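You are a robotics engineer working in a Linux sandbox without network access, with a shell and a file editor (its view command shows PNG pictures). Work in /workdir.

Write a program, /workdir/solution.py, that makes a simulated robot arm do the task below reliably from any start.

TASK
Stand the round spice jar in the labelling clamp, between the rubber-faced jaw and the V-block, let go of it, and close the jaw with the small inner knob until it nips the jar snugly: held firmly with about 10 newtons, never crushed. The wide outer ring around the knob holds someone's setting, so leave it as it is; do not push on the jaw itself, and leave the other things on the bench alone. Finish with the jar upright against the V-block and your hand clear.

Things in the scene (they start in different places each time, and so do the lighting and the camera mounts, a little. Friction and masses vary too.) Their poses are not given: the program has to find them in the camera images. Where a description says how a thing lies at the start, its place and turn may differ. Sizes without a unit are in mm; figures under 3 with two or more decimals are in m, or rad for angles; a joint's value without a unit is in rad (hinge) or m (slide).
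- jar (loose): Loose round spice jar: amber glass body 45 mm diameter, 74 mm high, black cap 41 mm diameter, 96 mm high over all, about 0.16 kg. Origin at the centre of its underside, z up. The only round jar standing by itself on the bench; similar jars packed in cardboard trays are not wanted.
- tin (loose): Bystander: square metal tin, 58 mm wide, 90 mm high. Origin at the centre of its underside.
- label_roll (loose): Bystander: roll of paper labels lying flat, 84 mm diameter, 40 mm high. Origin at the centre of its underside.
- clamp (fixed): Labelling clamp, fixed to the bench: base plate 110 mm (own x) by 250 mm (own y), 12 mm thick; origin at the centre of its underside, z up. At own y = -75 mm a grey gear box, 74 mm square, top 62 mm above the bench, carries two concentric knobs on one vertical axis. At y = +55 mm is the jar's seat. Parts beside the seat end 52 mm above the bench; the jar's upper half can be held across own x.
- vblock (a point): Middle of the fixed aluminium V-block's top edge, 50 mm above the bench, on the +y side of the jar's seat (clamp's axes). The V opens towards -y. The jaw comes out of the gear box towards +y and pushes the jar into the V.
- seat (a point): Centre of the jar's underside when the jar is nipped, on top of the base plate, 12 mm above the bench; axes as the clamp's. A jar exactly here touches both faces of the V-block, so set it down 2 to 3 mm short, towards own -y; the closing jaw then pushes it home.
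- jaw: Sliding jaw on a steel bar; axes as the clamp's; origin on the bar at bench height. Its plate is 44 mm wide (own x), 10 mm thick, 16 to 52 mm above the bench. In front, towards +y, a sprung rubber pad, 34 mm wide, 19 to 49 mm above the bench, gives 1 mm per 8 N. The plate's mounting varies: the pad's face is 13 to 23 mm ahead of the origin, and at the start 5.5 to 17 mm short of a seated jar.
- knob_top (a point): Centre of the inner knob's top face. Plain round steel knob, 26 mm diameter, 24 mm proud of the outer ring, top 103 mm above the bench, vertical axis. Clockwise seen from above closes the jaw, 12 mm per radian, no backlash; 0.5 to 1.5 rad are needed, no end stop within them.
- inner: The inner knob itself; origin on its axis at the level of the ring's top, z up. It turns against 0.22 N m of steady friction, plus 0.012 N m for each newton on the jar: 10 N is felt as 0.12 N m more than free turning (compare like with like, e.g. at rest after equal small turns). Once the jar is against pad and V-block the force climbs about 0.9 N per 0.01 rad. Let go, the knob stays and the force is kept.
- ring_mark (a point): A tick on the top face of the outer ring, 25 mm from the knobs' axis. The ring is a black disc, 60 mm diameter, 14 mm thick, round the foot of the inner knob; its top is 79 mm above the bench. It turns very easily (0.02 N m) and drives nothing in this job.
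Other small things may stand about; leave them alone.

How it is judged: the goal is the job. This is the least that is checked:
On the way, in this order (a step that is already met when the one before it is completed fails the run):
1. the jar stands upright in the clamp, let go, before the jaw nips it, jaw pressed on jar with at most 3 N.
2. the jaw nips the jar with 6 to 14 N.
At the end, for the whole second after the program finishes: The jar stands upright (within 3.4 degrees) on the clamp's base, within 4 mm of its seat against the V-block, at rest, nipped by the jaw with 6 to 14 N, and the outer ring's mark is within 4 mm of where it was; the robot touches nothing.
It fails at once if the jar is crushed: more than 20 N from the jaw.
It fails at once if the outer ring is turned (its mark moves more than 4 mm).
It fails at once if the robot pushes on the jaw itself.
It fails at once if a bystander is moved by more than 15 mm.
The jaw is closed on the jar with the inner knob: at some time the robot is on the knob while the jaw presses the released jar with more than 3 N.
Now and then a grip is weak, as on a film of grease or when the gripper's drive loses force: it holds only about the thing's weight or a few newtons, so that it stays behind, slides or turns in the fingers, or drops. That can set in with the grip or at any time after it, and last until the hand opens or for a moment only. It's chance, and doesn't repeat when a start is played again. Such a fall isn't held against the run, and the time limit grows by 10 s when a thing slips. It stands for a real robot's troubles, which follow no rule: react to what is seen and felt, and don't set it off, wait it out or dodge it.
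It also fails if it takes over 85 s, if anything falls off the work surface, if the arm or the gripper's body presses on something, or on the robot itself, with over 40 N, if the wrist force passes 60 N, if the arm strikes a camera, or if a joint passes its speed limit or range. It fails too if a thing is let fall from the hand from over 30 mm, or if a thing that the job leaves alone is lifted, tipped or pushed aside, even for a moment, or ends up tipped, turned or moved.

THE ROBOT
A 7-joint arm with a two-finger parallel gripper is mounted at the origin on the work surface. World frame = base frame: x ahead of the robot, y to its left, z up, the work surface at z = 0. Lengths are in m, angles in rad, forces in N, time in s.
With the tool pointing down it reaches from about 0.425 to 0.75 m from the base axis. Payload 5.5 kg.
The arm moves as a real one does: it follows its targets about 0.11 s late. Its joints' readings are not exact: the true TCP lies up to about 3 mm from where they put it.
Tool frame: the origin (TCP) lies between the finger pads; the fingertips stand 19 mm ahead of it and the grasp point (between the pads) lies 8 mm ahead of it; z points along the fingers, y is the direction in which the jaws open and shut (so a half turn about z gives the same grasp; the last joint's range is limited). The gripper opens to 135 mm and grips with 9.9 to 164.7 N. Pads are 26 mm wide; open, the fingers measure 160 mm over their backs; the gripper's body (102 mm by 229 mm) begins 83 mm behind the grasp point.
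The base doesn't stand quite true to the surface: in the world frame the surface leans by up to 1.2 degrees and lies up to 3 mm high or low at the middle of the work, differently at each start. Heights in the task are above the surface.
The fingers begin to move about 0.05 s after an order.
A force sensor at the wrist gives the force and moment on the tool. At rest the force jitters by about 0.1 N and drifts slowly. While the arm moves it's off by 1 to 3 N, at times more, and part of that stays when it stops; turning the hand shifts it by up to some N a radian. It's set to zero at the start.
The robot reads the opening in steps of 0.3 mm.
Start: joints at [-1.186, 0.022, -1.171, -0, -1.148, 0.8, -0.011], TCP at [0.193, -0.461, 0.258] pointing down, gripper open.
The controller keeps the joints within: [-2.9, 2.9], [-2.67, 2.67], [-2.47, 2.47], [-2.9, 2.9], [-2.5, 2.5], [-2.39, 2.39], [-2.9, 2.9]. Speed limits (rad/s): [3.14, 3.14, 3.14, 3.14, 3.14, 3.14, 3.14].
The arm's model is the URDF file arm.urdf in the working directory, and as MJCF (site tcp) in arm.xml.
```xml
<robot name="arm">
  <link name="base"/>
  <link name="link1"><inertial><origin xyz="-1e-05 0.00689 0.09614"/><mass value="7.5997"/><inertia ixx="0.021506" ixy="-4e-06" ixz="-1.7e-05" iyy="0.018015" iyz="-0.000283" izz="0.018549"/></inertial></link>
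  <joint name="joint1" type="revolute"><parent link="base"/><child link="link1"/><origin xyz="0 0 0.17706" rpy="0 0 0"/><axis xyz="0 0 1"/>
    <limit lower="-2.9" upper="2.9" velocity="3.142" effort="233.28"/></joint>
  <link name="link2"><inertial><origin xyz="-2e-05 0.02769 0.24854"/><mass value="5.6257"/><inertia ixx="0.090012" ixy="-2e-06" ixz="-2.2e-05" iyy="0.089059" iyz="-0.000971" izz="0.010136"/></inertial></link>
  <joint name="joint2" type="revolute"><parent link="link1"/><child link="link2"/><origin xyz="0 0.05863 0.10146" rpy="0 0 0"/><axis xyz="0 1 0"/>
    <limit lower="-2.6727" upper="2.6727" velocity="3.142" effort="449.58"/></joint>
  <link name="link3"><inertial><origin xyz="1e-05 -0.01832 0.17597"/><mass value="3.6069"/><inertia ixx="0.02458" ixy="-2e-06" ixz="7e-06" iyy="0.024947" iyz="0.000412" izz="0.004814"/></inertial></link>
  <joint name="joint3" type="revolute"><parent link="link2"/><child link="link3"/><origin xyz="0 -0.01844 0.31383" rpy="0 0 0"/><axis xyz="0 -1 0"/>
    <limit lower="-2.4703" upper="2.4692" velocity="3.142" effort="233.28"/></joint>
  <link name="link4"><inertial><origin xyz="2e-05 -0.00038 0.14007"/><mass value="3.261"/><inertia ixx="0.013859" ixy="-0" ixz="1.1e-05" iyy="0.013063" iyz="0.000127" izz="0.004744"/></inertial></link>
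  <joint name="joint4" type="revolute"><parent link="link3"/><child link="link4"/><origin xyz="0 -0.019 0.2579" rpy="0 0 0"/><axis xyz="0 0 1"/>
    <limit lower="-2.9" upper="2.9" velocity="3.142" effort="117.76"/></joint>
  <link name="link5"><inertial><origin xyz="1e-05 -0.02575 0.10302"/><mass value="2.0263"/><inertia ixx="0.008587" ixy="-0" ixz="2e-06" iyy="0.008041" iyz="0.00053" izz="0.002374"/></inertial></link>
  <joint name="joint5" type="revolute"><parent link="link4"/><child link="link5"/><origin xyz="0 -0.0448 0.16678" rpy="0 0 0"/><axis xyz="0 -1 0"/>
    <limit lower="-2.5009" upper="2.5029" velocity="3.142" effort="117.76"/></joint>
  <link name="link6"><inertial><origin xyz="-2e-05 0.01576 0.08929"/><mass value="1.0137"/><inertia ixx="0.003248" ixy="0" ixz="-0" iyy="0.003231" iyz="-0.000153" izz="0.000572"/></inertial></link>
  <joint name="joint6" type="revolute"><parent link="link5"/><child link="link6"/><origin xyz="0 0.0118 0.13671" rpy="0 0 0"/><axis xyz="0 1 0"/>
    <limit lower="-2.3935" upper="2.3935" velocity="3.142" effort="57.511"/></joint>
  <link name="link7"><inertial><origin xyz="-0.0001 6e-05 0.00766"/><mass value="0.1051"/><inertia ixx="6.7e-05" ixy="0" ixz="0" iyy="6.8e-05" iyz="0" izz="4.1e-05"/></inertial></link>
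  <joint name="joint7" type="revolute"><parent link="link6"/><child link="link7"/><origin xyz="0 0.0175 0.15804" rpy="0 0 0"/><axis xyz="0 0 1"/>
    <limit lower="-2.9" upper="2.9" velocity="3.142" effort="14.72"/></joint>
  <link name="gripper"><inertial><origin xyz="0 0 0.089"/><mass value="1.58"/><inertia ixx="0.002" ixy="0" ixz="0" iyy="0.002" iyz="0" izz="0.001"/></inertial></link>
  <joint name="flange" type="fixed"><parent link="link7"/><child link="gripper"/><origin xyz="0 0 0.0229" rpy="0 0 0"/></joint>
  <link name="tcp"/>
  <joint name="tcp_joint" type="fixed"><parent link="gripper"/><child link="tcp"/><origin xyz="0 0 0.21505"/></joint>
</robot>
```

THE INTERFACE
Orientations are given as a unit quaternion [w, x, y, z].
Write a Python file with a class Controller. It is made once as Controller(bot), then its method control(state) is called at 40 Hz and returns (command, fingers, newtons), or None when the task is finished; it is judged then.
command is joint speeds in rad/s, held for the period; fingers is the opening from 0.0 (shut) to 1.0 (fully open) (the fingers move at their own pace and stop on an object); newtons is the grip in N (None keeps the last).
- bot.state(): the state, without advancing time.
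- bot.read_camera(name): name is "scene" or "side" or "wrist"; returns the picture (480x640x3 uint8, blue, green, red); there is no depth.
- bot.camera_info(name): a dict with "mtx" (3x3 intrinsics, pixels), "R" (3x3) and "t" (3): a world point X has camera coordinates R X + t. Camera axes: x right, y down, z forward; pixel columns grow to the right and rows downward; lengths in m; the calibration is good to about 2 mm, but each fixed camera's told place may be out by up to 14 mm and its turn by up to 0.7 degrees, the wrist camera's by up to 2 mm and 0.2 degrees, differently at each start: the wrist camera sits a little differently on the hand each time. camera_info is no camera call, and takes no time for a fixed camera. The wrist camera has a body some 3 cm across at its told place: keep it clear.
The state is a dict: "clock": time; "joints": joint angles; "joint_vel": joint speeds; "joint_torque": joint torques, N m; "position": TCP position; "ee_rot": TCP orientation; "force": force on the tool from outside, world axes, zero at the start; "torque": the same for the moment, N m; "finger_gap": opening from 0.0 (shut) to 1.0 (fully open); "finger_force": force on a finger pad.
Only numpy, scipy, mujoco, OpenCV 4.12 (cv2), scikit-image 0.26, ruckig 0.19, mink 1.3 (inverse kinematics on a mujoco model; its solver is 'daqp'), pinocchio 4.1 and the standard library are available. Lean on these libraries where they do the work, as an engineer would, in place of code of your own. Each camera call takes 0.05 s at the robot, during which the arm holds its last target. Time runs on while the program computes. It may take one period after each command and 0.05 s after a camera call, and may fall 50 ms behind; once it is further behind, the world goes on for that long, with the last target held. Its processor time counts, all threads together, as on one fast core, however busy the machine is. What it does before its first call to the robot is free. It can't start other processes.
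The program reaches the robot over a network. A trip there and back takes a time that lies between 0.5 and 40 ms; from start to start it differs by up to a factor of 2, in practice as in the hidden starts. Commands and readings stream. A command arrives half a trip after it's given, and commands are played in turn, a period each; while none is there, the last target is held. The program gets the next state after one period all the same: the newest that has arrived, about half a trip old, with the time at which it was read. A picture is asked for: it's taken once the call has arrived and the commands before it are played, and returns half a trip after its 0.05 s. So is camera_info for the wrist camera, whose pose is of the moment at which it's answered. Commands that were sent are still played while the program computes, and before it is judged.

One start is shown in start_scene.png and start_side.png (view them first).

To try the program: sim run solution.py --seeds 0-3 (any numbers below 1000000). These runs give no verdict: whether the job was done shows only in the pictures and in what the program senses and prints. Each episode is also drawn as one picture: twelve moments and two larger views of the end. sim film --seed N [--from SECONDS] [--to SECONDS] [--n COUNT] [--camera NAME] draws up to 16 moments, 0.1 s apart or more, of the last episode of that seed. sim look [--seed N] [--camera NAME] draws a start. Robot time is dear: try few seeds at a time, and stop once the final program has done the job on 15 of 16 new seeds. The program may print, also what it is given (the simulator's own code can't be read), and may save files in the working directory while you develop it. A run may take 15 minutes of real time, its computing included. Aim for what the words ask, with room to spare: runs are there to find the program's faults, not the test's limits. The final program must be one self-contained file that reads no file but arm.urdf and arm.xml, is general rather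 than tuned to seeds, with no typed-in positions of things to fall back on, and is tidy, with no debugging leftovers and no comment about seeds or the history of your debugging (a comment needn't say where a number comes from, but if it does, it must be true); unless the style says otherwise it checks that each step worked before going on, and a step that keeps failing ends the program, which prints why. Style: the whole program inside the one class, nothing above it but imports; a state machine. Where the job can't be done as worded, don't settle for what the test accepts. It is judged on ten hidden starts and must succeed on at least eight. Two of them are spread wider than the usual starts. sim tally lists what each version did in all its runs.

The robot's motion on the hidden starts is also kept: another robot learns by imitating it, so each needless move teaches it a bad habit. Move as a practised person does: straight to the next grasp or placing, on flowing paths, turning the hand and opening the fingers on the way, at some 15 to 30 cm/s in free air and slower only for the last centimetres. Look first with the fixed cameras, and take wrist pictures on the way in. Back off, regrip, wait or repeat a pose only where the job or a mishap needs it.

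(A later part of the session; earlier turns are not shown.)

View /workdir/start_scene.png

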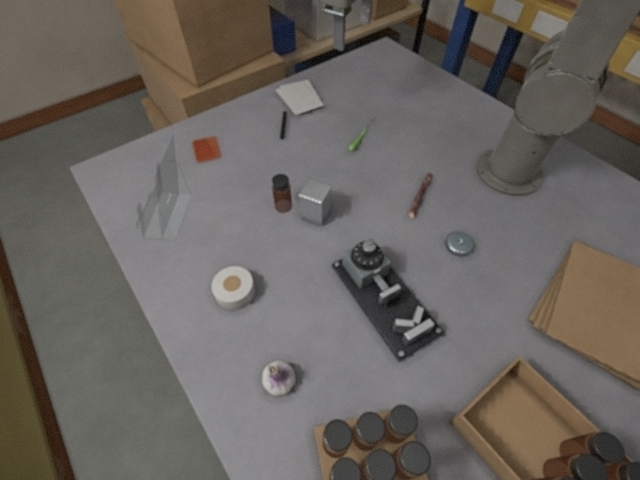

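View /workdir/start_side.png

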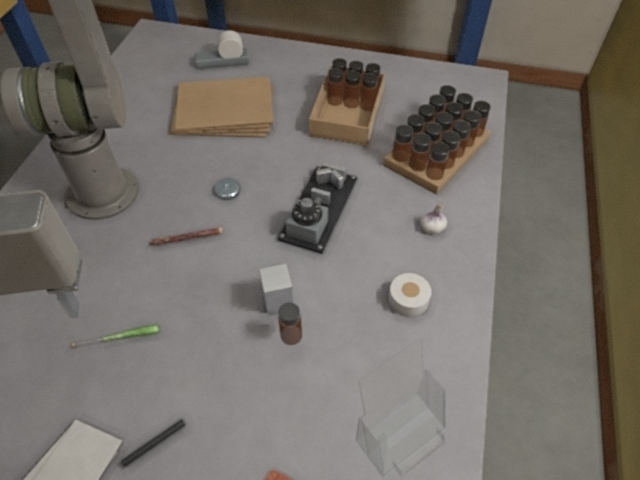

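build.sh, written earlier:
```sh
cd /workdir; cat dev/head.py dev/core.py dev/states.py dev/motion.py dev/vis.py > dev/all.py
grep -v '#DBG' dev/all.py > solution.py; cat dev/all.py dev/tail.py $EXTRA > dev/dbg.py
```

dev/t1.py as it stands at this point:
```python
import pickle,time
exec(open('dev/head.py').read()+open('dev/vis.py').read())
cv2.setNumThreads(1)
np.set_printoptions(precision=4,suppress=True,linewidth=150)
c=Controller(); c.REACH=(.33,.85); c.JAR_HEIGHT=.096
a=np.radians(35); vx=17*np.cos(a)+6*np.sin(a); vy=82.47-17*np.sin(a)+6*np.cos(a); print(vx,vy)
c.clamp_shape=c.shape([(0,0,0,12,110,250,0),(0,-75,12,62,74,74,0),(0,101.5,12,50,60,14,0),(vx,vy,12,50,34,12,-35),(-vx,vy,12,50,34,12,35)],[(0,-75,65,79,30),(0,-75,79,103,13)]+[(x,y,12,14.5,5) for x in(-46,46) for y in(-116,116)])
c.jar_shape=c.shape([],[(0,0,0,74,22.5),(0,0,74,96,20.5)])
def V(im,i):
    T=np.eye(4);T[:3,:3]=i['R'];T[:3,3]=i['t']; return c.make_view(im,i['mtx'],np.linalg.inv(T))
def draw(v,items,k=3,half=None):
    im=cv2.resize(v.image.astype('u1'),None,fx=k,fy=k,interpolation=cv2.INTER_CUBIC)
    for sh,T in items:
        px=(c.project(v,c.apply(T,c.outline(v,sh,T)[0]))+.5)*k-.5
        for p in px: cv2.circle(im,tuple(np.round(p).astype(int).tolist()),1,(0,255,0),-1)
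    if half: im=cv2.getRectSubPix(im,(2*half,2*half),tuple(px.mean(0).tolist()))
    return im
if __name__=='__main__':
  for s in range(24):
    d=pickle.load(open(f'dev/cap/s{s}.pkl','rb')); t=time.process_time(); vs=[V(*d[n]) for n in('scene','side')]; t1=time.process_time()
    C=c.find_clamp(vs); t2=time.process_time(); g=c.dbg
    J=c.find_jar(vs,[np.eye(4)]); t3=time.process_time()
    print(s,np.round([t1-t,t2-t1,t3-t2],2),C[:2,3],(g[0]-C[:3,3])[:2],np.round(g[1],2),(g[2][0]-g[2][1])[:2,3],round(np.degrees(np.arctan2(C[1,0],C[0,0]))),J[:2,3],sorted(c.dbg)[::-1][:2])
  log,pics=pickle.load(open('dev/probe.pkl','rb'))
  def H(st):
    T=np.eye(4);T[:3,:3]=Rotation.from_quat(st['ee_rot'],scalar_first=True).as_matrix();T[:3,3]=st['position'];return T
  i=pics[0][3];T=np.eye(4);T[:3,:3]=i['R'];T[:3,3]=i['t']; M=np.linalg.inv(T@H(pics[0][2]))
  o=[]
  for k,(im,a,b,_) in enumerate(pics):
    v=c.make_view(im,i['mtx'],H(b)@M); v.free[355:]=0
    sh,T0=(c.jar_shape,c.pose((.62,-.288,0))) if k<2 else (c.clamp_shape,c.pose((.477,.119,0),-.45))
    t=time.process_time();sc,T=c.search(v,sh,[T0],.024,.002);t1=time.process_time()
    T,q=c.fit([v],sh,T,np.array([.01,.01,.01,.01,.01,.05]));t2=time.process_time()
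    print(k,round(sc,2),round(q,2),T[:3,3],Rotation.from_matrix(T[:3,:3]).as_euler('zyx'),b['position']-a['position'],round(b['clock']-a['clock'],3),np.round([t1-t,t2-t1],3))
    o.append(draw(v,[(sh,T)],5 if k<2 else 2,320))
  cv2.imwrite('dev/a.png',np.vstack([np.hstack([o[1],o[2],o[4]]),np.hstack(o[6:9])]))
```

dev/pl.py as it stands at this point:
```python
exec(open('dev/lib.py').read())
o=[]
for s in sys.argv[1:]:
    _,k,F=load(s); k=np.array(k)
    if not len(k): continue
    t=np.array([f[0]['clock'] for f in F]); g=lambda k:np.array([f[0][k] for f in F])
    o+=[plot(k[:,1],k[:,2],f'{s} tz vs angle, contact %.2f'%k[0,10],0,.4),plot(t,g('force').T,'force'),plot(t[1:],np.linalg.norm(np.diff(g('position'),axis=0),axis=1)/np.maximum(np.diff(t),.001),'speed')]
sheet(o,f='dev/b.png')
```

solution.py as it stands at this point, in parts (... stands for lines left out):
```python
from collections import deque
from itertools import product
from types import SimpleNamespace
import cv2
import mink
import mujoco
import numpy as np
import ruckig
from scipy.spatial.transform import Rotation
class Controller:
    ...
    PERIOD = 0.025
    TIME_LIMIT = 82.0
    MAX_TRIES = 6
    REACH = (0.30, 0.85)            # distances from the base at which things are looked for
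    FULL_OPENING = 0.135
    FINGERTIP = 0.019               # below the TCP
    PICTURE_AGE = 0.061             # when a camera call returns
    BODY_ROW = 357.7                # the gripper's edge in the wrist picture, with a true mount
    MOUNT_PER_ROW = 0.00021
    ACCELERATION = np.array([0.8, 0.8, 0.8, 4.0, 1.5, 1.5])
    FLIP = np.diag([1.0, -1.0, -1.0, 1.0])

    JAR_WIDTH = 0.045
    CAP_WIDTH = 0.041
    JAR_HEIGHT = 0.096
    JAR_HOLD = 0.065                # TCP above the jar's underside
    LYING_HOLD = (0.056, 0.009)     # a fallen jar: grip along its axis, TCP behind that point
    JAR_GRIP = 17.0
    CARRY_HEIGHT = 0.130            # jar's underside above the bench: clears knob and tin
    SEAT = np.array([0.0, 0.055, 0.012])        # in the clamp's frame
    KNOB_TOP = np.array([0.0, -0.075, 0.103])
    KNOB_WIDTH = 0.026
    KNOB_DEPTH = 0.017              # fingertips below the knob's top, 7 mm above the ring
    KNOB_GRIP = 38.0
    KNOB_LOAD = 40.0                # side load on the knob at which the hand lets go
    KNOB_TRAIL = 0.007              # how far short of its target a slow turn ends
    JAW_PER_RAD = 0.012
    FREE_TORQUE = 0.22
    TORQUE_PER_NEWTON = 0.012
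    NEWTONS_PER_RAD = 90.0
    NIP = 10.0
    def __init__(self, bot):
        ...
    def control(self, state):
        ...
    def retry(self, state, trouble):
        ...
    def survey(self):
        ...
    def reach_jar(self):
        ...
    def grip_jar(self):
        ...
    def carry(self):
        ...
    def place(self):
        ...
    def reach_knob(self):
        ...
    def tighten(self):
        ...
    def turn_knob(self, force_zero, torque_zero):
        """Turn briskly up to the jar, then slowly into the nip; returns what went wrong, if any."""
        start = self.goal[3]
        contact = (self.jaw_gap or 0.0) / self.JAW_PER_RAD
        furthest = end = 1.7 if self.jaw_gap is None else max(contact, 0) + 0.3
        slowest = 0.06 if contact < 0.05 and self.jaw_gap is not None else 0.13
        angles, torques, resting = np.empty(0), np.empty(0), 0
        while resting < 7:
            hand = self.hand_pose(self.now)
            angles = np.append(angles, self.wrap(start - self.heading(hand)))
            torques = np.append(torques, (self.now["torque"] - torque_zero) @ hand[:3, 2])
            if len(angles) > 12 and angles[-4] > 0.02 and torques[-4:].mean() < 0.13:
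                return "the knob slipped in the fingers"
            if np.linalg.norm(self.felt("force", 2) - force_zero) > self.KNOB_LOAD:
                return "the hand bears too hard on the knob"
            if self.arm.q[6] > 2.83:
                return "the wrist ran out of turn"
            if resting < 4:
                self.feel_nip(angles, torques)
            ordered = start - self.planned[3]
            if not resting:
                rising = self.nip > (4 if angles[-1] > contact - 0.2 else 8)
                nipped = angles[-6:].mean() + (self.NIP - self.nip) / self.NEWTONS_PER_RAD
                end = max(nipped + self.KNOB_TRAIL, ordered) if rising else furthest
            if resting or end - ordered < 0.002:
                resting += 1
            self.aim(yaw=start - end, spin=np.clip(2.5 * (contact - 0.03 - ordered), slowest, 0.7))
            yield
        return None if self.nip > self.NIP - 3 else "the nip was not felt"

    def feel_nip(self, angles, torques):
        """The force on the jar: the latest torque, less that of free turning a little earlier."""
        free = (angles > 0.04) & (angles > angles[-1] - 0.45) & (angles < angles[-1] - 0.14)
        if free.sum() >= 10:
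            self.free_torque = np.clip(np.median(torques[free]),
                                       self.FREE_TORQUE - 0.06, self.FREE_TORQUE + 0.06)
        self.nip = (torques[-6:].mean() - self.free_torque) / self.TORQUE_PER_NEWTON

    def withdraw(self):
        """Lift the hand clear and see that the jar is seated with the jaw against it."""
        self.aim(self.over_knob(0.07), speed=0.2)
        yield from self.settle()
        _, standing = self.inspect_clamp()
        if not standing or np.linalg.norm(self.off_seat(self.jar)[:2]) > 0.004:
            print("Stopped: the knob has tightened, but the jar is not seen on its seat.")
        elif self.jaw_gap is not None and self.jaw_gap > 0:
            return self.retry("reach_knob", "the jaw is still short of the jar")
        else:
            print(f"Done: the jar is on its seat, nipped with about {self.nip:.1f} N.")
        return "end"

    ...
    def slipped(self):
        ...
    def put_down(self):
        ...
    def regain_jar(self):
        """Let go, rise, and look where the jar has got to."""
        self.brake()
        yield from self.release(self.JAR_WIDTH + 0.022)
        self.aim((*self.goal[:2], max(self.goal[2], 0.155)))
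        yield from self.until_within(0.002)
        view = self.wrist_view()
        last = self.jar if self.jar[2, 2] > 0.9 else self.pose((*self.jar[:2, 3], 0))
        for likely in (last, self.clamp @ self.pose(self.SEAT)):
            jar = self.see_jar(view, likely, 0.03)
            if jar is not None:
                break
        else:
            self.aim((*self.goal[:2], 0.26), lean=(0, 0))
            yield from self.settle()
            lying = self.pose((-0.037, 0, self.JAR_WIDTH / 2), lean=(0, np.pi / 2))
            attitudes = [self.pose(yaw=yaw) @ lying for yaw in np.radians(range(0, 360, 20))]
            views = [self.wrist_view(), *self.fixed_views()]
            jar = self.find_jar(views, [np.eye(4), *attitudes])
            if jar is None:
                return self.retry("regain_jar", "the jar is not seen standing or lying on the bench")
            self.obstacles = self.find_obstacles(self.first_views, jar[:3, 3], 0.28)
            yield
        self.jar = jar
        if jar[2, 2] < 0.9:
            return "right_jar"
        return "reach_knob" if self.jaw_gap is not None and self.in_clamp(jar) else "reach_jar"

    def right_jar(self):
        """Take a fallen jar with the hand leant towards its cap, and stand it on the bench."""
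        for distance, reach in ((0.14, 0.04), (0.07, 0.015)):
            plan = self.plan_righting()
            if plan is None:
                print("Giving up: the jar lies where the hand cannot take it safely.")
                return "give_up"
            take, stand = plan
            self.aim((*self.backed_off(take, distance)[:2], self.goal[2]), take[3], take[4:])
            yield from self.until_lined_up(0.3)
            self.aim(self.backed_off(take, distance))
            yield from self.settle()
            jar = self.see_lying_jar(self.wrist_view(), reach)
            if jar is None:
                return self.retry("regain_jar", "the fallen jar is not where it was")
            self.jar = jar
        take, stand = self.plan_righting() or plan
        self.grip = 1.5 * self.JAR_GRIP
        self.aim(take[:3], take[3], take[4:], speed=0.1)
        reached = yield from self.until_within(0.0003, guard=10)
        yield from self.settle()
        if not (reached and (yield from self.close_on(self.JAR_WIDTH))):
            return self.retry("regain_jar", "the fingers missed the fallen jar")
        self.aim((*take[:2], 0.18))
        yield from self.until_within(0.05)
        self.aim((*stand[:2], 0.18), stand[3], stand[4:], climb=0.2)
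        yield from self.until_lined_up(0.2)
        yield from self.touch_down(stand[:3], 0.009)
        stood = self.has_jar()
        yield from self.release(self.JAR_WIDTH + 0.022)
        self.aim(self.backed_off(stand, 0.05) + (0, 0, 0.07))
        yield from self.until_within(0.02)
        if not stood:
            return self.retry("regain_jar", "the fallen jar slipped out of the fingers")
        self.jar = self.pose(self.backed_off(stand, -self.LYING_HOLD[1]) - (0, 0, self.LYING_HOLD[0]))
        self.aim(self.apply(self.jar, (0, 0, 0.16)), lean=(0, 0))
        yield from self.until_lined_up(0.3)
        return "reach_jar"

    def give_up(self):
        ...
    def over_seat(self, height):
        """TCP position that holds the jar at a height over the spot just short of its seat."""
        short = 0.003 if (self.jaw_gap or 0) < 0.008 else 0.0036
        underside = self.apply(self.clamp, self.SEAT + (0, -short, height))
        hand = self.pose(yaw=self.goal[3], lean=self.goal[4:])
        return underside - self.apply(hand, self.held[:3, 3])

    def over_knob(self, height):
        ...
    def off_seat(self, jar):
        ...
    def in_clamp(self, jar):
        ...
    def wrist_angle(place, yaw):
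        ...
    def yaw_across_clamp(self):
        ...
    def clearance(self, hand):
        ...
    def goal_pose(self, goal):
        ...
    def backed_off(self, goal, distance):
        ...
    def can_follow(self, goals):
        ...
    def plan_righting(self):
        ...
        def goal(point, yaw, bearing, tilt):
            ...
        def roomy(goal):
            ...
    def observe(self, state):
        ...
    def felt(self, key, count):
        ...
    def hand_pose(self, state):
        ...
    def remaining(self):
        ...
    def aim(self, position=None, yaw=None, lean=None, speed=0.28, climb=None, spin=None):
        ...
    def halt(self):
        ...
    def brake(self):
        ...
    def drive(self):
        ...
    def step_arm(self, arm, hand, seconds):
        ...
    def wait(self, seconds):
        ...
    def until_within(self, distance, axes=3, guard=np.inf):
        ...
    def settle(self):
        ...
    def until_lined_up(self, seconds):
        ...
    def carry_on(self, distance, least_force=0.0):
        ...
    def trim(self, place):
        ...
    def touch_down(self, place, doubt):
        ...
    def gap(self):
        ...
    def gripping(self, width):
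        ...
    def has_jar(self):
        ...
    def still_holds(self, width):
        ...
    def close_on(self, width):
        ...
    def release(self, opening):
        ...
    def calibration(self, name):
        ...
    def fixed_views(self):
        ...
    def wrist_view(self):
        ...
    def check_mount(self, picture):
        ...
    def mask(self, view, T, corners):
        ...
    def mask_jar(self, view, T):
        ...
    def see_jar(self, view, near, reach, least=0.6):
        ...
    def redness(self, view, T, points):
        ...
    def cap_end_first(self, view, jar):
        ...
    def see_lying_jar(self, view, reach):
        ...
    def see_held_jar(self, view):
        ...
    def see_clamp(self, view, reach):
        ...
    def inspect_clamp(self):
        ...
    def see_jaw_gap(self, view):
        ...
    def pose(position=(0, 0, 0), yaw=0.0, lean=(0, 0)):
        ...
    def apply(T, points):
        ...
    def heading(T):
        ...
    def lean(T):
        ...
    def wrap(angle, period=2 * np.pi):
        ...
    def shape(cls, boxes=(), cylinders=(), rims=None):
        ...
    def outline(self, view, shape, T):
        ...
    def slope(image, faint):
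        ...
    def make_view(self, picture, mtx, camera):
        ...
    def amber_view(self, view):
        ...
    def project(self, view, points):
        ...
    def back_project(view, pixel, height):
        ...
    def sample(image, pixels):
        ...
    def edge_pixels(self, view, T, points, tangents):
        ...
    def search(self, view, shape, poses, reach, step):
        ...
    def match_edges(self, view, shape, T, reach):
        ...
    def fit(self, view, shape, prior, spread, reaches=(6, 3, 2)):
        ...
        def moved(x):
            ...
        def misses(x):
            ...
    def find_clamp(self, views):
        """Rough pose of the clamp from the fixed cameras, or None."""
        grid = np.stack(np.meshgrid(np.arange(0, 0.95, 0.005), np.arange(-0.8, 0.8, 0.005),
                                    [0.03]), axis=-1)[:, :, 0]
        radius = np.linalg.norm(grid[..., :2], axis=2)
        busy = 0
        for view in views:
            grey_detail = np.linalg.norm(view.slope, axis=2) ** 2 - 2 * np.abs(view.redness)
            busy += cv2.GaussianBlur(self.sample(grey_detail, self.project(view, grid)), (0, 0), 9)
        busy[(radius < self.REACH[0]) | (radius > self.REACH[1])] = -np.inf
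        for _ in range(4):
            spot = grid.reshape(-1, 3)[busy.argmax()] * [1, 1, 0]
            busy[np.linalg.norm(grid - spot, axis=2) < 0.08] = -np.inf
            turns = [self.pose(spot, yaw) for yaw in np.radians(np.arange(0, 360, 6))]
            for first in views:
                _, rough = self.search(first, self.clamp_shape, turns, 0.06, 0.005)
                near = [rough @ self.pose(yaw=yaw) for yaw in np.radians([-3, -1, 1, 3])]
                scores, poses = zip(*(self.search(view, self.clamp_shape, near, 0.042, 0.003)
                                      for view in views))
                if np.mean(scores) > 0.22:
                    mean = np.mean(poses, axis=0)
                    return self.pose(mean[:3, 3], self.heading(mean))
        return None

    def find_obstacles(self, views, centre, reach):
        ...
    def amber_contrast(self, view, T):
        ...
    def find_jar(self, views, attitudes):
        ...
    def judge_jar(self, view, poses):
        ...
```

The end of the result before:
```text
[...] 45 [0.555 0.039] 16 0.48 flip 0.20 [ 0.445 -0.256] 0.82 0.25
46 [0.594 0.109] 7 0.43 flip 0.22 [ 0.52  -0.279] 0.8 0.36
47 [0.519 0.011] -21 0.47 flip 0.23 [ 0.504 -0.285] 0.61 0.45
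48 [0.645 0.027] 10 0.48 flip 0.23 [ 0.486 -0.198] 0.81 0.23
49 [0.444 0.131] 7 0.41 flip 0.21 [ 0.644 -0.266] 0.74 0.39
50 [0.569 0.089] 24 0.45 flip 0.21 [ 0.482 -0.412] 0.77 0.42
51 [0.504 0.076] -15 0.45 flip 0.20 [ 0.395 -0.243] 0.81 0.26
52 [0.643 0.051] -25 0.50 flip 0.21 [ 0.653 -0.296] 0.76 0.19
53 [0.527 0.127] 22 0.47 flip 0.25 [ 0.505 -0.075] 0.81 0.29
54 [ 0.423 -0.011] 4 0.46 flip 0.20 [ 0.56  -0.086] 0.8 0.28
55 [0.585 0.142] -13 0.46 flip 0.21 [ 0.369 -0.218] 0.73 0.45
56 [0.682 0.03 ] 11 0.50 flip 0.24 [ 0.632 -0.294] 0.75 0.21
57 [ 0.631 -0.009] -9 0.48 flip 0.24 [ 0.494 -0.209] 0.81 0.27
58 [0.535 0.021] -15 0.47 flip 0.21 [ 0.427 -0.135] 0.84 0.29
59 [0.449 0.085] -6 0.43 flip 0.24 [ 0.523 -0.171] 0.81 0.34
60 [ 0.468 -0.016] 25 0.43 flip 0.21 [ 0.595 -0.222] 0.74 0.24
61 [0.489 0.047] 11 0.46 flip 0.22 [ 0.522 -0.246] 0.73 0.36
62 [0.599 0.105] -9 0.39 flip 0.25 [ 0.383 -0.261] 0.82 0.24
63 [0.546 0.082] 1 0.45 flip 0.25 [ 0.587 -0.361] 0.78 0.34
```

```bash
cd /workdir; python3 - <<'E'
exec(open('dev/ed.py').read())
f='dev/states.py'
sub(f,'''            if len(angles) > 12 and angles[-4] > 0.02 and torques[-4:].mean() < 0.13:
''','''            slack = torques[-4:].mean() < 0.16 or self.now["finger_force"] < 0.5 * self.grip
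            if slack and len(angles) > 12 and angles[-4] > 0.02:
''')
sub(f,"self.FREE_TORQUE - 0.06, self.FREE_TORQUE + 0.06","self.FREE_TORQUE - 0.03, self.FREE_TORQUE + 0.05")
sub(f,"self.jaw_gap > 0:","self.jaw_gap > -0.0003:"); sub(f,"the jaw is still short of the jar","the jaw's pad is not pressed in")
sub(f,"the jar is not seen standing or lying on the bench","the jar is not seen on the bench")
sub(f,"        self.jar = self.pose(self.backed_off(stand, -self.LYING_HOLD[1]) - (0, 0, self.LYING_HOLD[0]))","        along, behind = self.LYING_HOLD\n        self.jar = self.pose(self.backed_off(stand, -behind) - (0, 0, along))")
sub('dev/core.py',"MOUNT_PER_ROW = 0.00021\n","MOUNT_PER_ROW = 0.00021         # shift of the camera that moves that edge by one row\n")
sub('dev/vis.py',"np.mean(scores) > 0.22","np.mean(scores) > 0.3")
sub('dev/motion.py',"        short = 0.003 if","        # The jar tends to land nearer the V-block than aimed: allow for it if the jaw leaves room.\n        short = 0.003 if")
exec(open('dev/lib.py').read())
a=np.linspace(0,2*np.pi,720,endpoint=False); P=np.c_[.025*np.cos(a),.025*np.sin(a)-.075,0*a+.079]; R=[]
for s in [*range(16),17,19]:
    ph=[]
    for n in [n for n in load(s)[0] if n[0]=='clamp'][-2:]:
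        v=view(n); u=c.project(v,c.apply(n[7][0][1],P)); g=c.sample(v.image,u).mean(1); m=c.sample(v.free,u)>0; ph.append(((g[m]-g[m].mean())*np.exp(12j*a[m])).sum())
    R.append(np.angle(ph[1]/ph[0])/12*25)
print('ring tick shift mm',np.round(R,2))
E
sh dev/build.sh; awk 'length>100{print FNR": "$0}' solution.py; sed -n '470,$p' solution.py | head -400
```

```text
ring tick shift mm [-0.03 -0.29 -0.21 -0.16  0.   -0.02  0.33  0.18  0.   -0.09  0.18 -0.05 -0.09 -0.16 -0.17  0.05  0.11 -0.15]
528:                     stand = goal((*spot[:2], height), yaw + turn / 2, bearing + turn / 2, tilt - fall)
629:         while step.trajectory.duration - step.time > seconds or abs(self.remaining()[3:]).max() > 0.1:
642:         """Edge the goal on where joint friction leaves the hand beside a place; returns the miss."""
728:                 self.mask(view, hand, [(x, side * y, z) for y, z in section for x in (-0.016, 0.016)])
768:         foot, cap = (self.redness(view, jar, [(0, 0, z), (0, 0, z + 0.005)]) for z in (0.004, 0.087))
800:         if abs(self.held[2, 3] + self.JAR_HOLD) < 0.015 and self.now["finger_force"] > 0.75 * self.grip:
1110:                 size = np.linalg.norm(self.back_project(view, centre + [area ** 0.5, 0], 0.03) - spot)
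    def wrist_angle(place, yaw):
        """Roughly the last joint's angle for an upright hand at a place."""
        return np.arctan2(place[1], place[0]) + np.pi - yaw

    def yaw_across_clamp(self):
        """The nearest yaw with the fingers across the clamp, as far as the wrist allows."""
        yaw = self.goal[3] + self.wrap(self.heading(self.clamp) + np.pi / 2 - self.goal[3], np.pi)
        wrist = self.wrist_angle(self.apply(self.clamp, self.SEAT), yaw)
        return yaw + wrist - np.clip(wrist, -2.7, 2.7)

    def clearance(self, hand):
        """Least distance from the obstacles to fingers (open for the jar), gripper and camera."""
        points = [(x, y * side, z) for x in (-0.013, 0.013) for side in (-1, 1)
                  for y, z in ((0.033, -0.019), (0.046, -0.019), (0.05, 0.02))]
        points += [(x, y, z) for x, z in ((-0.051, 0.075), (0, 0.06), (0.051, 0.075))
                   for y in np.linspace(-0.115, 0.115, 9)]
        points = self.apply(hand, points + [(0.1, 0, 0.16)])[:, None]
        beside = np.linalg.norm(points[..., :2] - self.obstacles[:, :2], axis=2)
        gaps = np.maximum(beside - self.obstacles[:, 2], points[..., 2] - self.obstacles[:, 3])
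        return min(gaps.min(), points[-1, 0, 2] - 0.03)

    def goal_pose(self, goal):
        return self.pose(goal[:3], goal[3], goal[4:])

    def backed_off(self, goal, distance):
        return self.apply(self.goal_pose(goal), (0, 0, distance))

    def can_follow(self, goals):
        """Whether the arm can go through the goals in turn, well inside its joints' ranges."""
        arm = mink.Configuration(self.arm.model, self.arm.q)
        for first, last in zip([self.planned, *goals], goals):
            for goal in [*np.linspace(first, last, 12), last, last]:
                self.step_arm(arm, self.goal_pose(goal), 0.2)
            margin = arm.model.jnt_range[:, 1] - np.abs(arm.q)
            if np.linalg.norm(self.tcp_task.compute_error(arm)) > 0.001 or margin.min() < 0.15:
                return False
        return True

    def plan_righting(self):
        """Goals at which to take the fallen jar and to stand it up, or None if there is no room."""
        def goal(point, yaw, bearing, tilt):
            result = np.array([*point, yaw, -tilt * np.sin(bearing), tilt * np.cos(bearing)])
            result[:3] = self.backed_off(result, self.LYING_HOLD[1])
            return result

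        def roomy(goal):
            return all(self.clearance(self.goal_pose(goal) @ self.pose((0, 0, back))) > 0.008
                       for back in (0, 0.04, 0.08))

        axis = self.jar[:3, 2]
        bearing, fall = np.arctan2(axis[1], axis[0]), np.arccos(axis[2])
        point = self.apply(self.jar, (0, 0, self.LYING_HOLD[0]))
        height = np.clip(point[2] - self.JAR_WIDTH / 2, -0.008, 0.008) + self.LYING_HOLD[0]
        yaws = sorted(bearing + np.pi * np.arange(-1, 4), key=lambda yaw: abs(yaw - self.goal[3]))
        for tilt, yaw in product(np.radians([45, 35, 55, 25, 15]), yaws[:3]):
            take = goal(point, yaw, bearing, tilt)
            if roomy(take) and self.can_follow([take]):
                for spot, turn in product((point, self.free_spot), sorted(range(-6, 7), key=abs)):
                    stand = goal((*spot[:2], height), yaw + turn / 2, bearing + turn / 2, tilt - fall)
                    if roomy(stand) and self.can_follow([take, stand]):
                        return take, stand
        return None

    # ------------------------------------------------------------------ motion and touch

    def observe(self, state):
        self.now = state
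        if state["clock"] > self.trace[-1]["clock"]:
            self.trace.append(state)

    def felt(self, key, count):
        """Mean of the latest readings."""
        return np.mean([state[key] for state in list(self.trace)[-count:]], axis=0)

    def hand_pose(self, state):
        T = self.pose(state["position"])
        T[:3, :3] = Rotation.from_quat(state["ee_rot"], scalar_first=True).as_matrix()
        return T @ self.FLIP

    def remaining(self):
        return self.goal - self.planned

    def aim(self, position=None, yaw=None, lean=None, speed=0.28, climb=None, spin=None):
        """Give the hand a new goal; the motion under way blends into it."""
        if position is not None:
            self.goal[:3] = position
        if yaw is not None:
            self.goal[3] = yaw
        if lean is not None:
            self.goal[4:] = lean
        left = np.abs(self.remaining())
        duration = max(np.linalg.norm(left[:3]) / speed, 0.01)
        self.rates = np.clip(left / duration, [0.25 * speed] * 3 + [0.15] * 3,
                             [speed] * 3 + [1.6, 0.7, 0.7])
        self.rates[2:4] = climb or self.rates[2], spin or self.rates[3]

    def halt(self):
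        """End a slow move where the hand really is, taking back the lead that its target has."""
        self.goal[:3] = self.planned[:3] = self.now["position"] - self.rest_offset
        for axes, _, order, _ in self.planners:
            order.current_velocity = order.current_acceleration = np.zeros(len(axes))

    def brake(self):
        """Bring a fast move smoothly to rest."""
        for axes, _, order, _ in self.planners:
            stop = ruckig.InputParameter(len(axes))
            stop.control_interface = ruckig.ControlInterface.Velocity
            stop.synchronization = ruckig.Synchronization.No
            stop.current_position = self.planned[axes]
            stop.current_velocity = order.current_velocity
            stop.max_acceleration, stop.max_jerk = order.max_acceleration, order.max_jerk
            path = ruckig.Trajectory(len(axes))
            ruckig.Ruckig(len(axes)).calculate(stop, path)
            order.current_acceleration = np.zeros(len(axes))
            self.goal[axes] = path.at_time(path.duration)[0]

    def drive(self):
        """Joint speeds for the next step of the planned path."""
        for axes, planner, order, step in self.planners:
            order.current_position = self.planned[axes]
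            order.target_position = self.goal[axes]
            order.max_velocity = self.rates[axes]
            planner.update(order, step)
            step.pass_to_input(order)
            self.planned[axes] = step.new_position
        return self.step_arm(self.arm, self.goal_pose(self.planned), self.PERIOD)

    def step_arm(self, arm, hand, seconds):
        """Move a model of the arm towards a hand pose; returns the joint speeds."""
        self.tcp_task.set_target(mink.SE3.from_matrix(hand @ self.FLIP))
        speeds = mink.solve_ik(arm, [self.tcp_task, self.posture_task], seconds, "daqp",
                               damping=1e-4, limits=self.limits)
        arm.integrate_inplace(speeds, seconds)
        return speeds

    def wait(self, seconds):
        for _ in range(round(seconds / self.PERIOD)):
            yield

    def until_within(self, distance, axes=3, guard=np.inf):
        """Go on until the goal is near; halts and returns False if pushed up by guard newtons."""
        unloaded = self.felt("force", 20)[2]
        while np.linalg.norm(self.remaining()[:axes]) > distance:
            if self.felt("force", 2)[2] - unloaded > guard:
                self.halt()
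                return False
            yield
        return True

    def settle(self):
        """Let the arm, which runs behind its targets, reach the goal."""
        while np.abs(self.remaining()).max() > 0.0002:
            yield
        yield from self.wait(0.1)

    def until_lined_up(self, seconds):
        """Go on until the hand is nearly turned and that long from being over its goal."""
        step = self.planners[0][3]
        yield
        while step.trajectory.duration - step.time > seconds or abs(self.remaining()[3:]).max() > 0.1:
            yield

    def carry_on(self, distance, least_force=0.0):
        """Go on until the goal is near; False at once if the hold on the jar changes."""
        width = self.gap()
        while np.linalg.norm(self.remaining()[:3]) > distance:
            yield
            if not self.still_holds(width) or self.now["finger_force"] < least_force:
                return False
        return True

    def trim(self, place):
        """Edge the goal on where joint friction leaves the hand beside a place; returns the miss."""
        miss = place[:2] - self.now["position"][:2]
        nudge = 0.1 * np.clip(miss - np.clip(miss, -0.0002, 0.0002), -0.001, 0.001)
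        self.goal[:2] = place[:2] + np.clip(self.goal[:2] + nudge - place[:2], -0.002, 0.002)
        return np.linalg.norm(miss)

    def touch_down(self, place, doubt):
        """Lower the jar until it is felt to stand, which is due within doubt of the TCP place.

        Stops as well if the jar slips. Returns how far above that place the hand stopped.
        """
        unloaded, width = self.felt("force", 20)[2], self.gap()
        for depth, speed, push in ((-doubt / 4, 0.1, 6.0), (doubt, 1.7 * doubt, 3.5)):
            self.aim((*self.goal[:2], place[2] - depth), speed=0.1, climb=speed)
            while abs(self.remaining()[2]) > 0.0003:
                if self.felt("force", 2)[2] - unloaded > push or not self.still_holds(width):
                    self.halt()
                    return self.now["position"][2] - place[2]
                self.trim(place)
                yield
        return -doubt

    def gap(self):
        return self.now["finger_gap"] * self.FULL_OPENING

    def gripping(self, width):
        return abs(self.gap() - width) < 0.0025

    def has_jar(self):
        return self.gripping(self.JAR_WIDTH) or self.gripping(self.CAP_WIDTH)

    def still_holds(self, width):
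        return self.has_jar() and abs(self.gap() - width) < 0.0015 and self.now["finger_force"] > 1

    def close_on(self, width):
        """Close the fingers, gently at the last; returns whether they hold that width."""
        self.opening = width + 0.005
        steady = 0
        for _ in self.wait(1.0):
            yield
            self.opening = max(self.opening - 0.001, width - 0.012)
            steady = steady + 1 if self.gripping(width) and self.now["finger_force"] > 4 else 0
            if steady >= 3:
                self.opening = width - 0.012
                return True
        return False

    def release(self, opening):
        enough = (self.gap() + opening) / 2
        self.opening = opening
        for _ in self.wait(1.0):
            yield
            if self.gap() > enough - 0.001:
                break

    # ------------------------------------------------------------------ looking

    def calibration(self, name):
        """A camera's intrinsics and its pose in the world."""
        info = self.bot.camera_info(name)
        T = self.pose(info["t"])
        T[:3, :3] = info["R"]
        return info["mtx"], np.linalg.inv(T)

    def fixed_views(self):
        return [self.make_view(self.bot.read_camera(name), *self.calibration(name))
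                for name in ("scene", "side")]

    def wrist_view(self):
        """A wrist picture, posed as the hand was when it was taken, with the hand masked out."""
        before = self.now
        picture = self.bot.read_camera("wrist")
        self.observe(self.bot.state())
        if not self.mount_checked:
            self.check_mount(picture)
        share = 1 - self.PICTURE_AGE / max(self.now["clock"] - before["clock"], 0.04)
        first, last = (mink.SE3.from_matrix(self.hand_pose(s)) for s in (before, self.now))
        hand = first.plus(share * last.minus(first)).as_matrix()
        view = self.make_view(picture, self.wrist_mtx, hand @ self.mount)
        view.hand = hand
        view.free[345:] = 0
        inner = self.gap() / 2 - 0.003
        finger = [(inner, -0.021), (inner + 0.018, -0.021), (inner, 0.07), (inner + 0.025, 0.07)]
        carriage = [(y, z) for y in (inner + 0.01, inner + 0.09) for z in (0.058, 0.08)]
        for side in (-1, 1):
            for section in (finger, carriage):
                self.mask(view, hand, [(x, side * y, z) for y, z in section for x in (-0.016, 0.016)])
        return view

    def check_mount(self, picture):
        """Correct the camera's place along the hand's x by where it sees the gripper's edge."""
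        rows = np.arange(340, 376)
        contrast = np.linalg.norm(np.gradient(picture[rows, 220:420].mean(axis=1), axis=0), axis=1)
        if contrast.max() > 1 + 5 * np.median(contrast):
            row = np.average(rows, weights=np.maximum(contrast - contrast.max() / 2, 0))
            self.mount[0, 3] += np.clip((row - self.BODY_ROW) * self.MOUNT_PER_ROW, -0.0025, 0.0025)
            self.mount_checked = True

    def mask(self, view, T, corners):
        """Ignore the part of a picture that a convex body covers."""
        pixels = np.int32(self.project(view, self.apply(T, corners)))
        cv2.fillConvexPoly(view.free, cv2.convexHull(pixels), 0)

    def mask_jar(self, view, T):
        self.mask(view, T, self.jar_shape.points * [1.12, 1.12, 1])

    def see_jar(self, view, near, reach, least=0.6):
        """The pose of the jar standing within reach of a pose, or None."""
        _, rough = self.search(view, self.jar_shape, [near], reach, 0.002)
        jar, agree = self.fit(view, self.jar_shape, rough, [0.004, 0.004, 0.004, 0.005, 0.005, 0])
        column, row = self.project(view, self.apply(jar, (0, 0, self.JAR_HEIGHT / 2)))
        if agree < least or not (10 < column < 630 and 0 < row < 330):
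            return None
        # The cap must be on top; a doubtful outline must also have an amber wall.
        eye = self.apply(np.linalg.inv(jar), view.eye)[:2]
        nearest = 0.022 * eye / np.linalg.norm(eye)
        wall = self.redness(view, jar, [(*nearest, z) for z in (0.045, 0.055, 0.065)])
        top = self.redness(view, jar, [(*nearest * k, self.JAR_HEIGHT) for k in (0.2, 0.4, 0.6)])
        wall_hidden = np.linalg.norm(eye) < 0.05
        return jar if top < 0.09 and (agree > 0.78 or wall > top + 0.025 or wall_hidden) else None

    def redness(self, view, T, points):
        return float(self.sample(view.redness, self.project(view, self.apply(T, points))).mean())

    def cap_end_first(self, view, jar):
        """A lying jar's pose, turned end for end if the amber is where the cap should be."""
        foot, cap = (self.redness(view, jar, [(0, 0, z), (0, 0, z + 0.005)]) for z in (0.004, 0.087))
        if cap > foot:
            return jar @ self.pose((0, 0, self.JAR_HEIGHT), lean=(np.pi, 0))
        return jar

    def see_lying_jar(self, view, reach):
        """The pose of the fallen jar, which is known to within reach, or None."""
        middle = self.pose(self.apply(self.jar, (0, 0, self.JAR_HEIGHT / 2)))
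        turns = [middle @ self.pose(yaw=yaw) @ np.linalg.inv(middle) @ self.jar
                 for yaw in np.linspace(-8, 8, 9) * reach]
        _, rough = self.search(view, self.jar_shape, turns, reach, 0.002)
        jar, agree = self.fit(view, self.jar_shape, self.cap_end_first(view, rough),
                              [0.004, 0.004, 0.004, 0.04, 0.01, 0])
        return jar if agree > 0.6 else None

    def see_held_jar(self, view):
        """Measure how the jar sits in the hand, where it may have slid down; False if unseen."""
        amber = self.amber_view(view)
        jar, best = None, 0.65
        for slide in sorted(np.arange(-2, 8) * 0.007, key=abs):
            fitted, agree = self.fit(amber, self.glass_shape,
                                     view.hand @ self.pose((0, 0, -slide)) @ self.gripped,
                                     [0.0005, 0.002, 0.004 if slide else 0.001, 0.01, 0.02, 0],
                                     (8, 4, 2))
            if agree > best:
                jar, best = fitted, agree
            if agree > 0.85:
                break
        if jar is None:
            return False
        self.held = np.linalg.inv(view.hand) @ jar
        self.mask_jar(view, jar)
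        if abs(self.held[2, 3] + self.JAR_HOLD) < 0.015 and self.now["finger_force"] > 0.75 * self.grip:
            # Firm fingers centre the jar, so any offset across them is the camera mount's.
            self.mount[1, 3] -= self.apply(self.held, (0, 0, -self.held[2, 3] - 0.008))[1]
        return True

    def see_clamp(self, view, reach):
        """Correct the clamp's pose, which is good to within reach; False if it is not seen."""
        turns = [self.clamp @ self.pose(yaw=k * reach) for k in (-1, 0, 1)]
        _, rough = self.search(view, self.clamp_shape, turns, reach, reach / 10)
        nearer = view.eye - rough[:3, 3]
        clamp, agree = max((self.fit(view, self.clamp_shape, self.pose(share * nearer) @ rough,
                                     [0.004, 0.004, 0.005, 0.01, 0.01, 0.03], (5, 3, 2))
                            for share in (-0.015, 0, 0.015)), key=lambda result: result[1])
        if agree > 0.55:
            self.clamp = clamp
        return agree > 0.55

    def inspect_clamp(self):
        """From over the knob, measure clamp and jaw; returns (clamp seen, jar stands in it)."""
        view = self.wrist_view()
        with_jar = view.free.copy()
        self.mask_jar(view, self.clamp @ self.pose(self.SEAT))
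        if not self.see_clamp(view, 0.015):
            return False, False
        self.jaw_gap = self.see_jaw_gap(view)
        view.free = with_jar
        jar = self.see_jar(view, self.clamp @ self.pose(self.SEAT), 0.016)
        if jar is not None:
            self.jar = jar
        return True, jar is not None and self.in_clamp(jar)

    def see_jaw_gap(self, view):
        """How far the unloaded pad's face is from a seated jar, or None if the jaw is not seen."""
        closed = self.clamp @ self.pose((0, self.SEAT[1] - self.JAR_WIDTH / 2, 0))
        places = [closed @ self.pose((0, -gap, 0)) for gap in np.arange(-0.003, 0.022, 0.001)]
        _, rough = self.search(view, self.jaw_shape, places, 0, 1)
        jaw, agree = self.fit(view, self.jaw_shape, rough, [0.0005, 0.002, 0, 0, 0, 0], (3, 2))
        return -(np.linalg.inv(closed) @ jaw)[1, 3] if agree > 0.6 else None

    # ------------------------------------------------------------------ geometry

    @staticmethod
    def pose(position=(0, 0, 0), yaw=0.0, lean=(0, 0)):
        """4x4 pose: turned by yaw about z, then leant by a horizontal rotation vector."""
        c, s = np.cos(yaw), np.sin(yaw)
        T = np.eye(4)
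        T[:3, :3] = cv2.Rodrigues(np.array([*lean, 0.0]))[0] @ [[c, -s, 0], [s, c, 0], [0, 0, 1]]
        T[:3, 3] = position
        return T

    @staticmethod
    def apply(T, points):
        return np.asarray(points) @ T[:3, :3].T + T[:3, 3]

    @staticmethod
    def heading(T):
        return np.arctan2(T[1, 0] - T[0, 1], T[0, 0] + T[1, 1])

    @staticmethod
    def lean(T):
        """The horizontal rotation vector that takes the vertical to a pose's z axis."""
        angle = np.arccos(np.clip(T[2, 2], -1, 1))
        return np.array([-T[1, 2], T[0, 2]]) / np.sinc(angle / np.pi)

    @staticmethod
    def wrap(angle, period=2 * np.pi):
        return (angle + period / 2) % period - period / 2

    @classmethod
    def shape(cls, boxes=(), cylinders=(), rims=None):
```

```bash
cd /workdir; python3 - <<'E'
exec(open('dev/ed.py').read())
f='dev/motion.py'
sub(f,'''                for spot, turn in product((point, self.free_spot), sorted(range(-6, 7), key=abs)):
                    stand = goal((*spot[:2], height), yaw + turn / 2, bearing + turn / 2, tilt - fall)''','''                for spot, turn in product((point, self.free_spot), turns):
                    stand = goal((*spot[:2], height), yaw + turn, bearing + turn, tilt - fall)''')
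sub(f,"        for tilt, yaw in product(","        turns = sorted(np.linspace(-3, 3, 13), key=abs)\n        for tilt, yaw in product(")
sub(f,"        while step.trajectory.duration - step.time > seconds or abs(self.remaining()[3:]).max() > 0.1:","        while (step.trajectory.duration - step.time > seconds\n               or np.abs(self.remaining()[3:]).max() > 0.1):")
sub(f,"Edge the goal on where joint friction leaves the hand beside a place; returns the miss.","Edge the goal on if joint friction keeps the hand off a place; returns the miss.")
sub(f,'''        for side in (-1, 1):
            for section in (finger, carriage):
                self.mask(view''','''        for side, section in product((-1, 1), (finger, carriage)):
            self.mask(view''')
sub(f,"z + 0.005)]) for z in","z + 0.005)])\n                     for z in")
sub(f,'''        if abs(self.held[2, 3] + self.JAR_HOLD) < 0.015 and self.now["finger_force"] > 0.75 * self.grip:''','''        firm = self.now["finger_force"] > 0.75 * self.grip
        if firm and abs(self.held[2, 3] + self.JAR_HOLD) < 0.015:''')
sub(f,"        return self.gripping(self.JAR_WIDTH) or","        return self.gripping(self.JAR_WIDTH) or")
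sub(f,"        return abs(self.gap() - width) < 0.0025\n","        return abs(self.gap() - width) < 0.0025 and self.now[\"finger_force\"] > 1\n")
sub(f,'< 0.0015 and self.now["finger_force"] > 1','< 0.0015')
sub(f,' if self.gripping(width) and self.now["finger_force"] > 4 else',' if self.gripping(width) else')
sub('dev/vis.py',"                size = np.linalg.norm(self.back_project(view, centre + [area ** 0.5, 0], 0.03) - spot)","                beside = self.back_project(view, centre + [np.sqrt(area), 0], 0.03)\n                size = np.linalg.norm(beside - spot)")
E
sh dev/build.sh; python3 - <<'E'
exec(open('dev/lib.py').read())
c.step_arm=lambda *a:None; r=np.random.default_rng(0); bad=0; base=c.goal.copy()
for i in range(400000):
    m=(i//200)%4
    try:
        if m==0 and r.random()<.04: c.aim(base[:3]+r.normal(size=3)*.1,base[3]+r.normal(),(0,0))
        if m==0 and r.random()<.01: c.brake()
        if m==1: c.goal[:2]+=r.normal(size=2)*10**r.uniform(-8,-4)*(r.random(2)<.5)
        if m==2: c.aim(yaw=c.goal[3]+r.normal()*.003,spin=r.uniform(.06,.7))
        if m==3 and r.random()<.05: c.aim(c.goal[:3]+r.normal(size=3)*.002,speed=.1)
        c.drive()
    except Exception as e: bad+=1; print(i,m,str(e)[:80]) if bad<4 else 0
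print('planner errors',bad)
E
sim run solution.py --seeds 100-107 | grep -v printed
```

```text
planner errors 0
seed 100: ran (23.77 s, 0.38 s of it while the program computed)
  peaks (forces smoothed over 0.04 s; joint_speed as a share of its limit): {'wrist_N': 22.89, 'joint_speed': 0.42}
    7.3 s: the jar caught on the clamp; trying again.
    8.3 s: the jar is badly held; trying again.
    Done: the jar is on its seat, nipped with about 8.9 N.
seed 101: ran (16.5 s, 0.47 s of it while the program computed)
  peaks (forces smoothed over 0.04 s; joint_speed as a share of its limit): {'wrist_N': 11.92, 'joint_speed': 0.23}
    Done: the jar is on its seat, nipped with about 9.8 N.
seed 102: ran (15.57 s, 0.44 s of it while the program computed)
  peaks (forces smoothed over 0.04 s; joint_speed as a share of its limit): {'wrist_N': 12.71, 'joint_speed': 0.3}
    Done: the jar is on its seat, nipped with about 9.0 N.
seed 103: ran (14.76 s, 0.43 s of it while the program computed)
  peaks (forces smoothed over 0.04 s; joint_speed as a share of its limit): {'wrist_N': 16.56, 'joint_speed': 0.22}
    Done: the jar is on its seat, nipped with about 9.5 N.
seed 104: ran (15.22 s, 0.37 s of it while the program computed)
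  peaks (forces smoothed over 0.04 s; joint_speed as a share of its limit): {'wrist_N': 8.84, 'joint_speed': 0.4}
    Done: the jar is on its seat, nipped with about 9.4 N.
seed 105: ran (16.26 s, 0.44 s of it while the program computed)
  peaks (forces smoothed over 0.04 s; joint_speed as a share of its limit): {'wrist_N': 12.61, 'joint_speed': 0.24}
    Done: the jar is on its seat, nipped with about 10.9 N.
seed 106: ran (15.07 s, 0.35 s of it while the program computed)
  peaks (forces smoothed over 0.04 s; joint_speed as a share of its limit): {'wrist_N': 10.59, 'joint_speed': 0.3}
    Done: the jar is on its seat, nipped with about 8.5 N.
seed 107: ran (16.66 s, 0.38 s of it while the program computed)
  peaks (forces smoothed over 0.04 s; joint_speed as a share of its limit): {'wrist_N': 9.12, 'joint_speed': 0.22}
    8.9 s: the jar does not stand in the clamp; trying again.
    Done: the jar is on its seat, nipped with about 8.9 N.
seed 100 drawn, picture: /workdir/pics/film_113_100.png
seed 101 drawn, picture: /workdir/pics/film_113_101.png
seed 102 drawn, picture: /workdir/pics/film_113_102.png
seed 103 drawn, picture: /workdir/pics/film_113_103.png
seed 104 drawn, picture: /workdir/pics/film_113_104.png
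seed 105 drawn, picture: /workdir/pics/film_113_105.png
seed 106 drawn, picture: /workdir/pics/film_113_106.png
seed 107 drawn, picture: /workdir/pics/film_113_107.png
8 run
```

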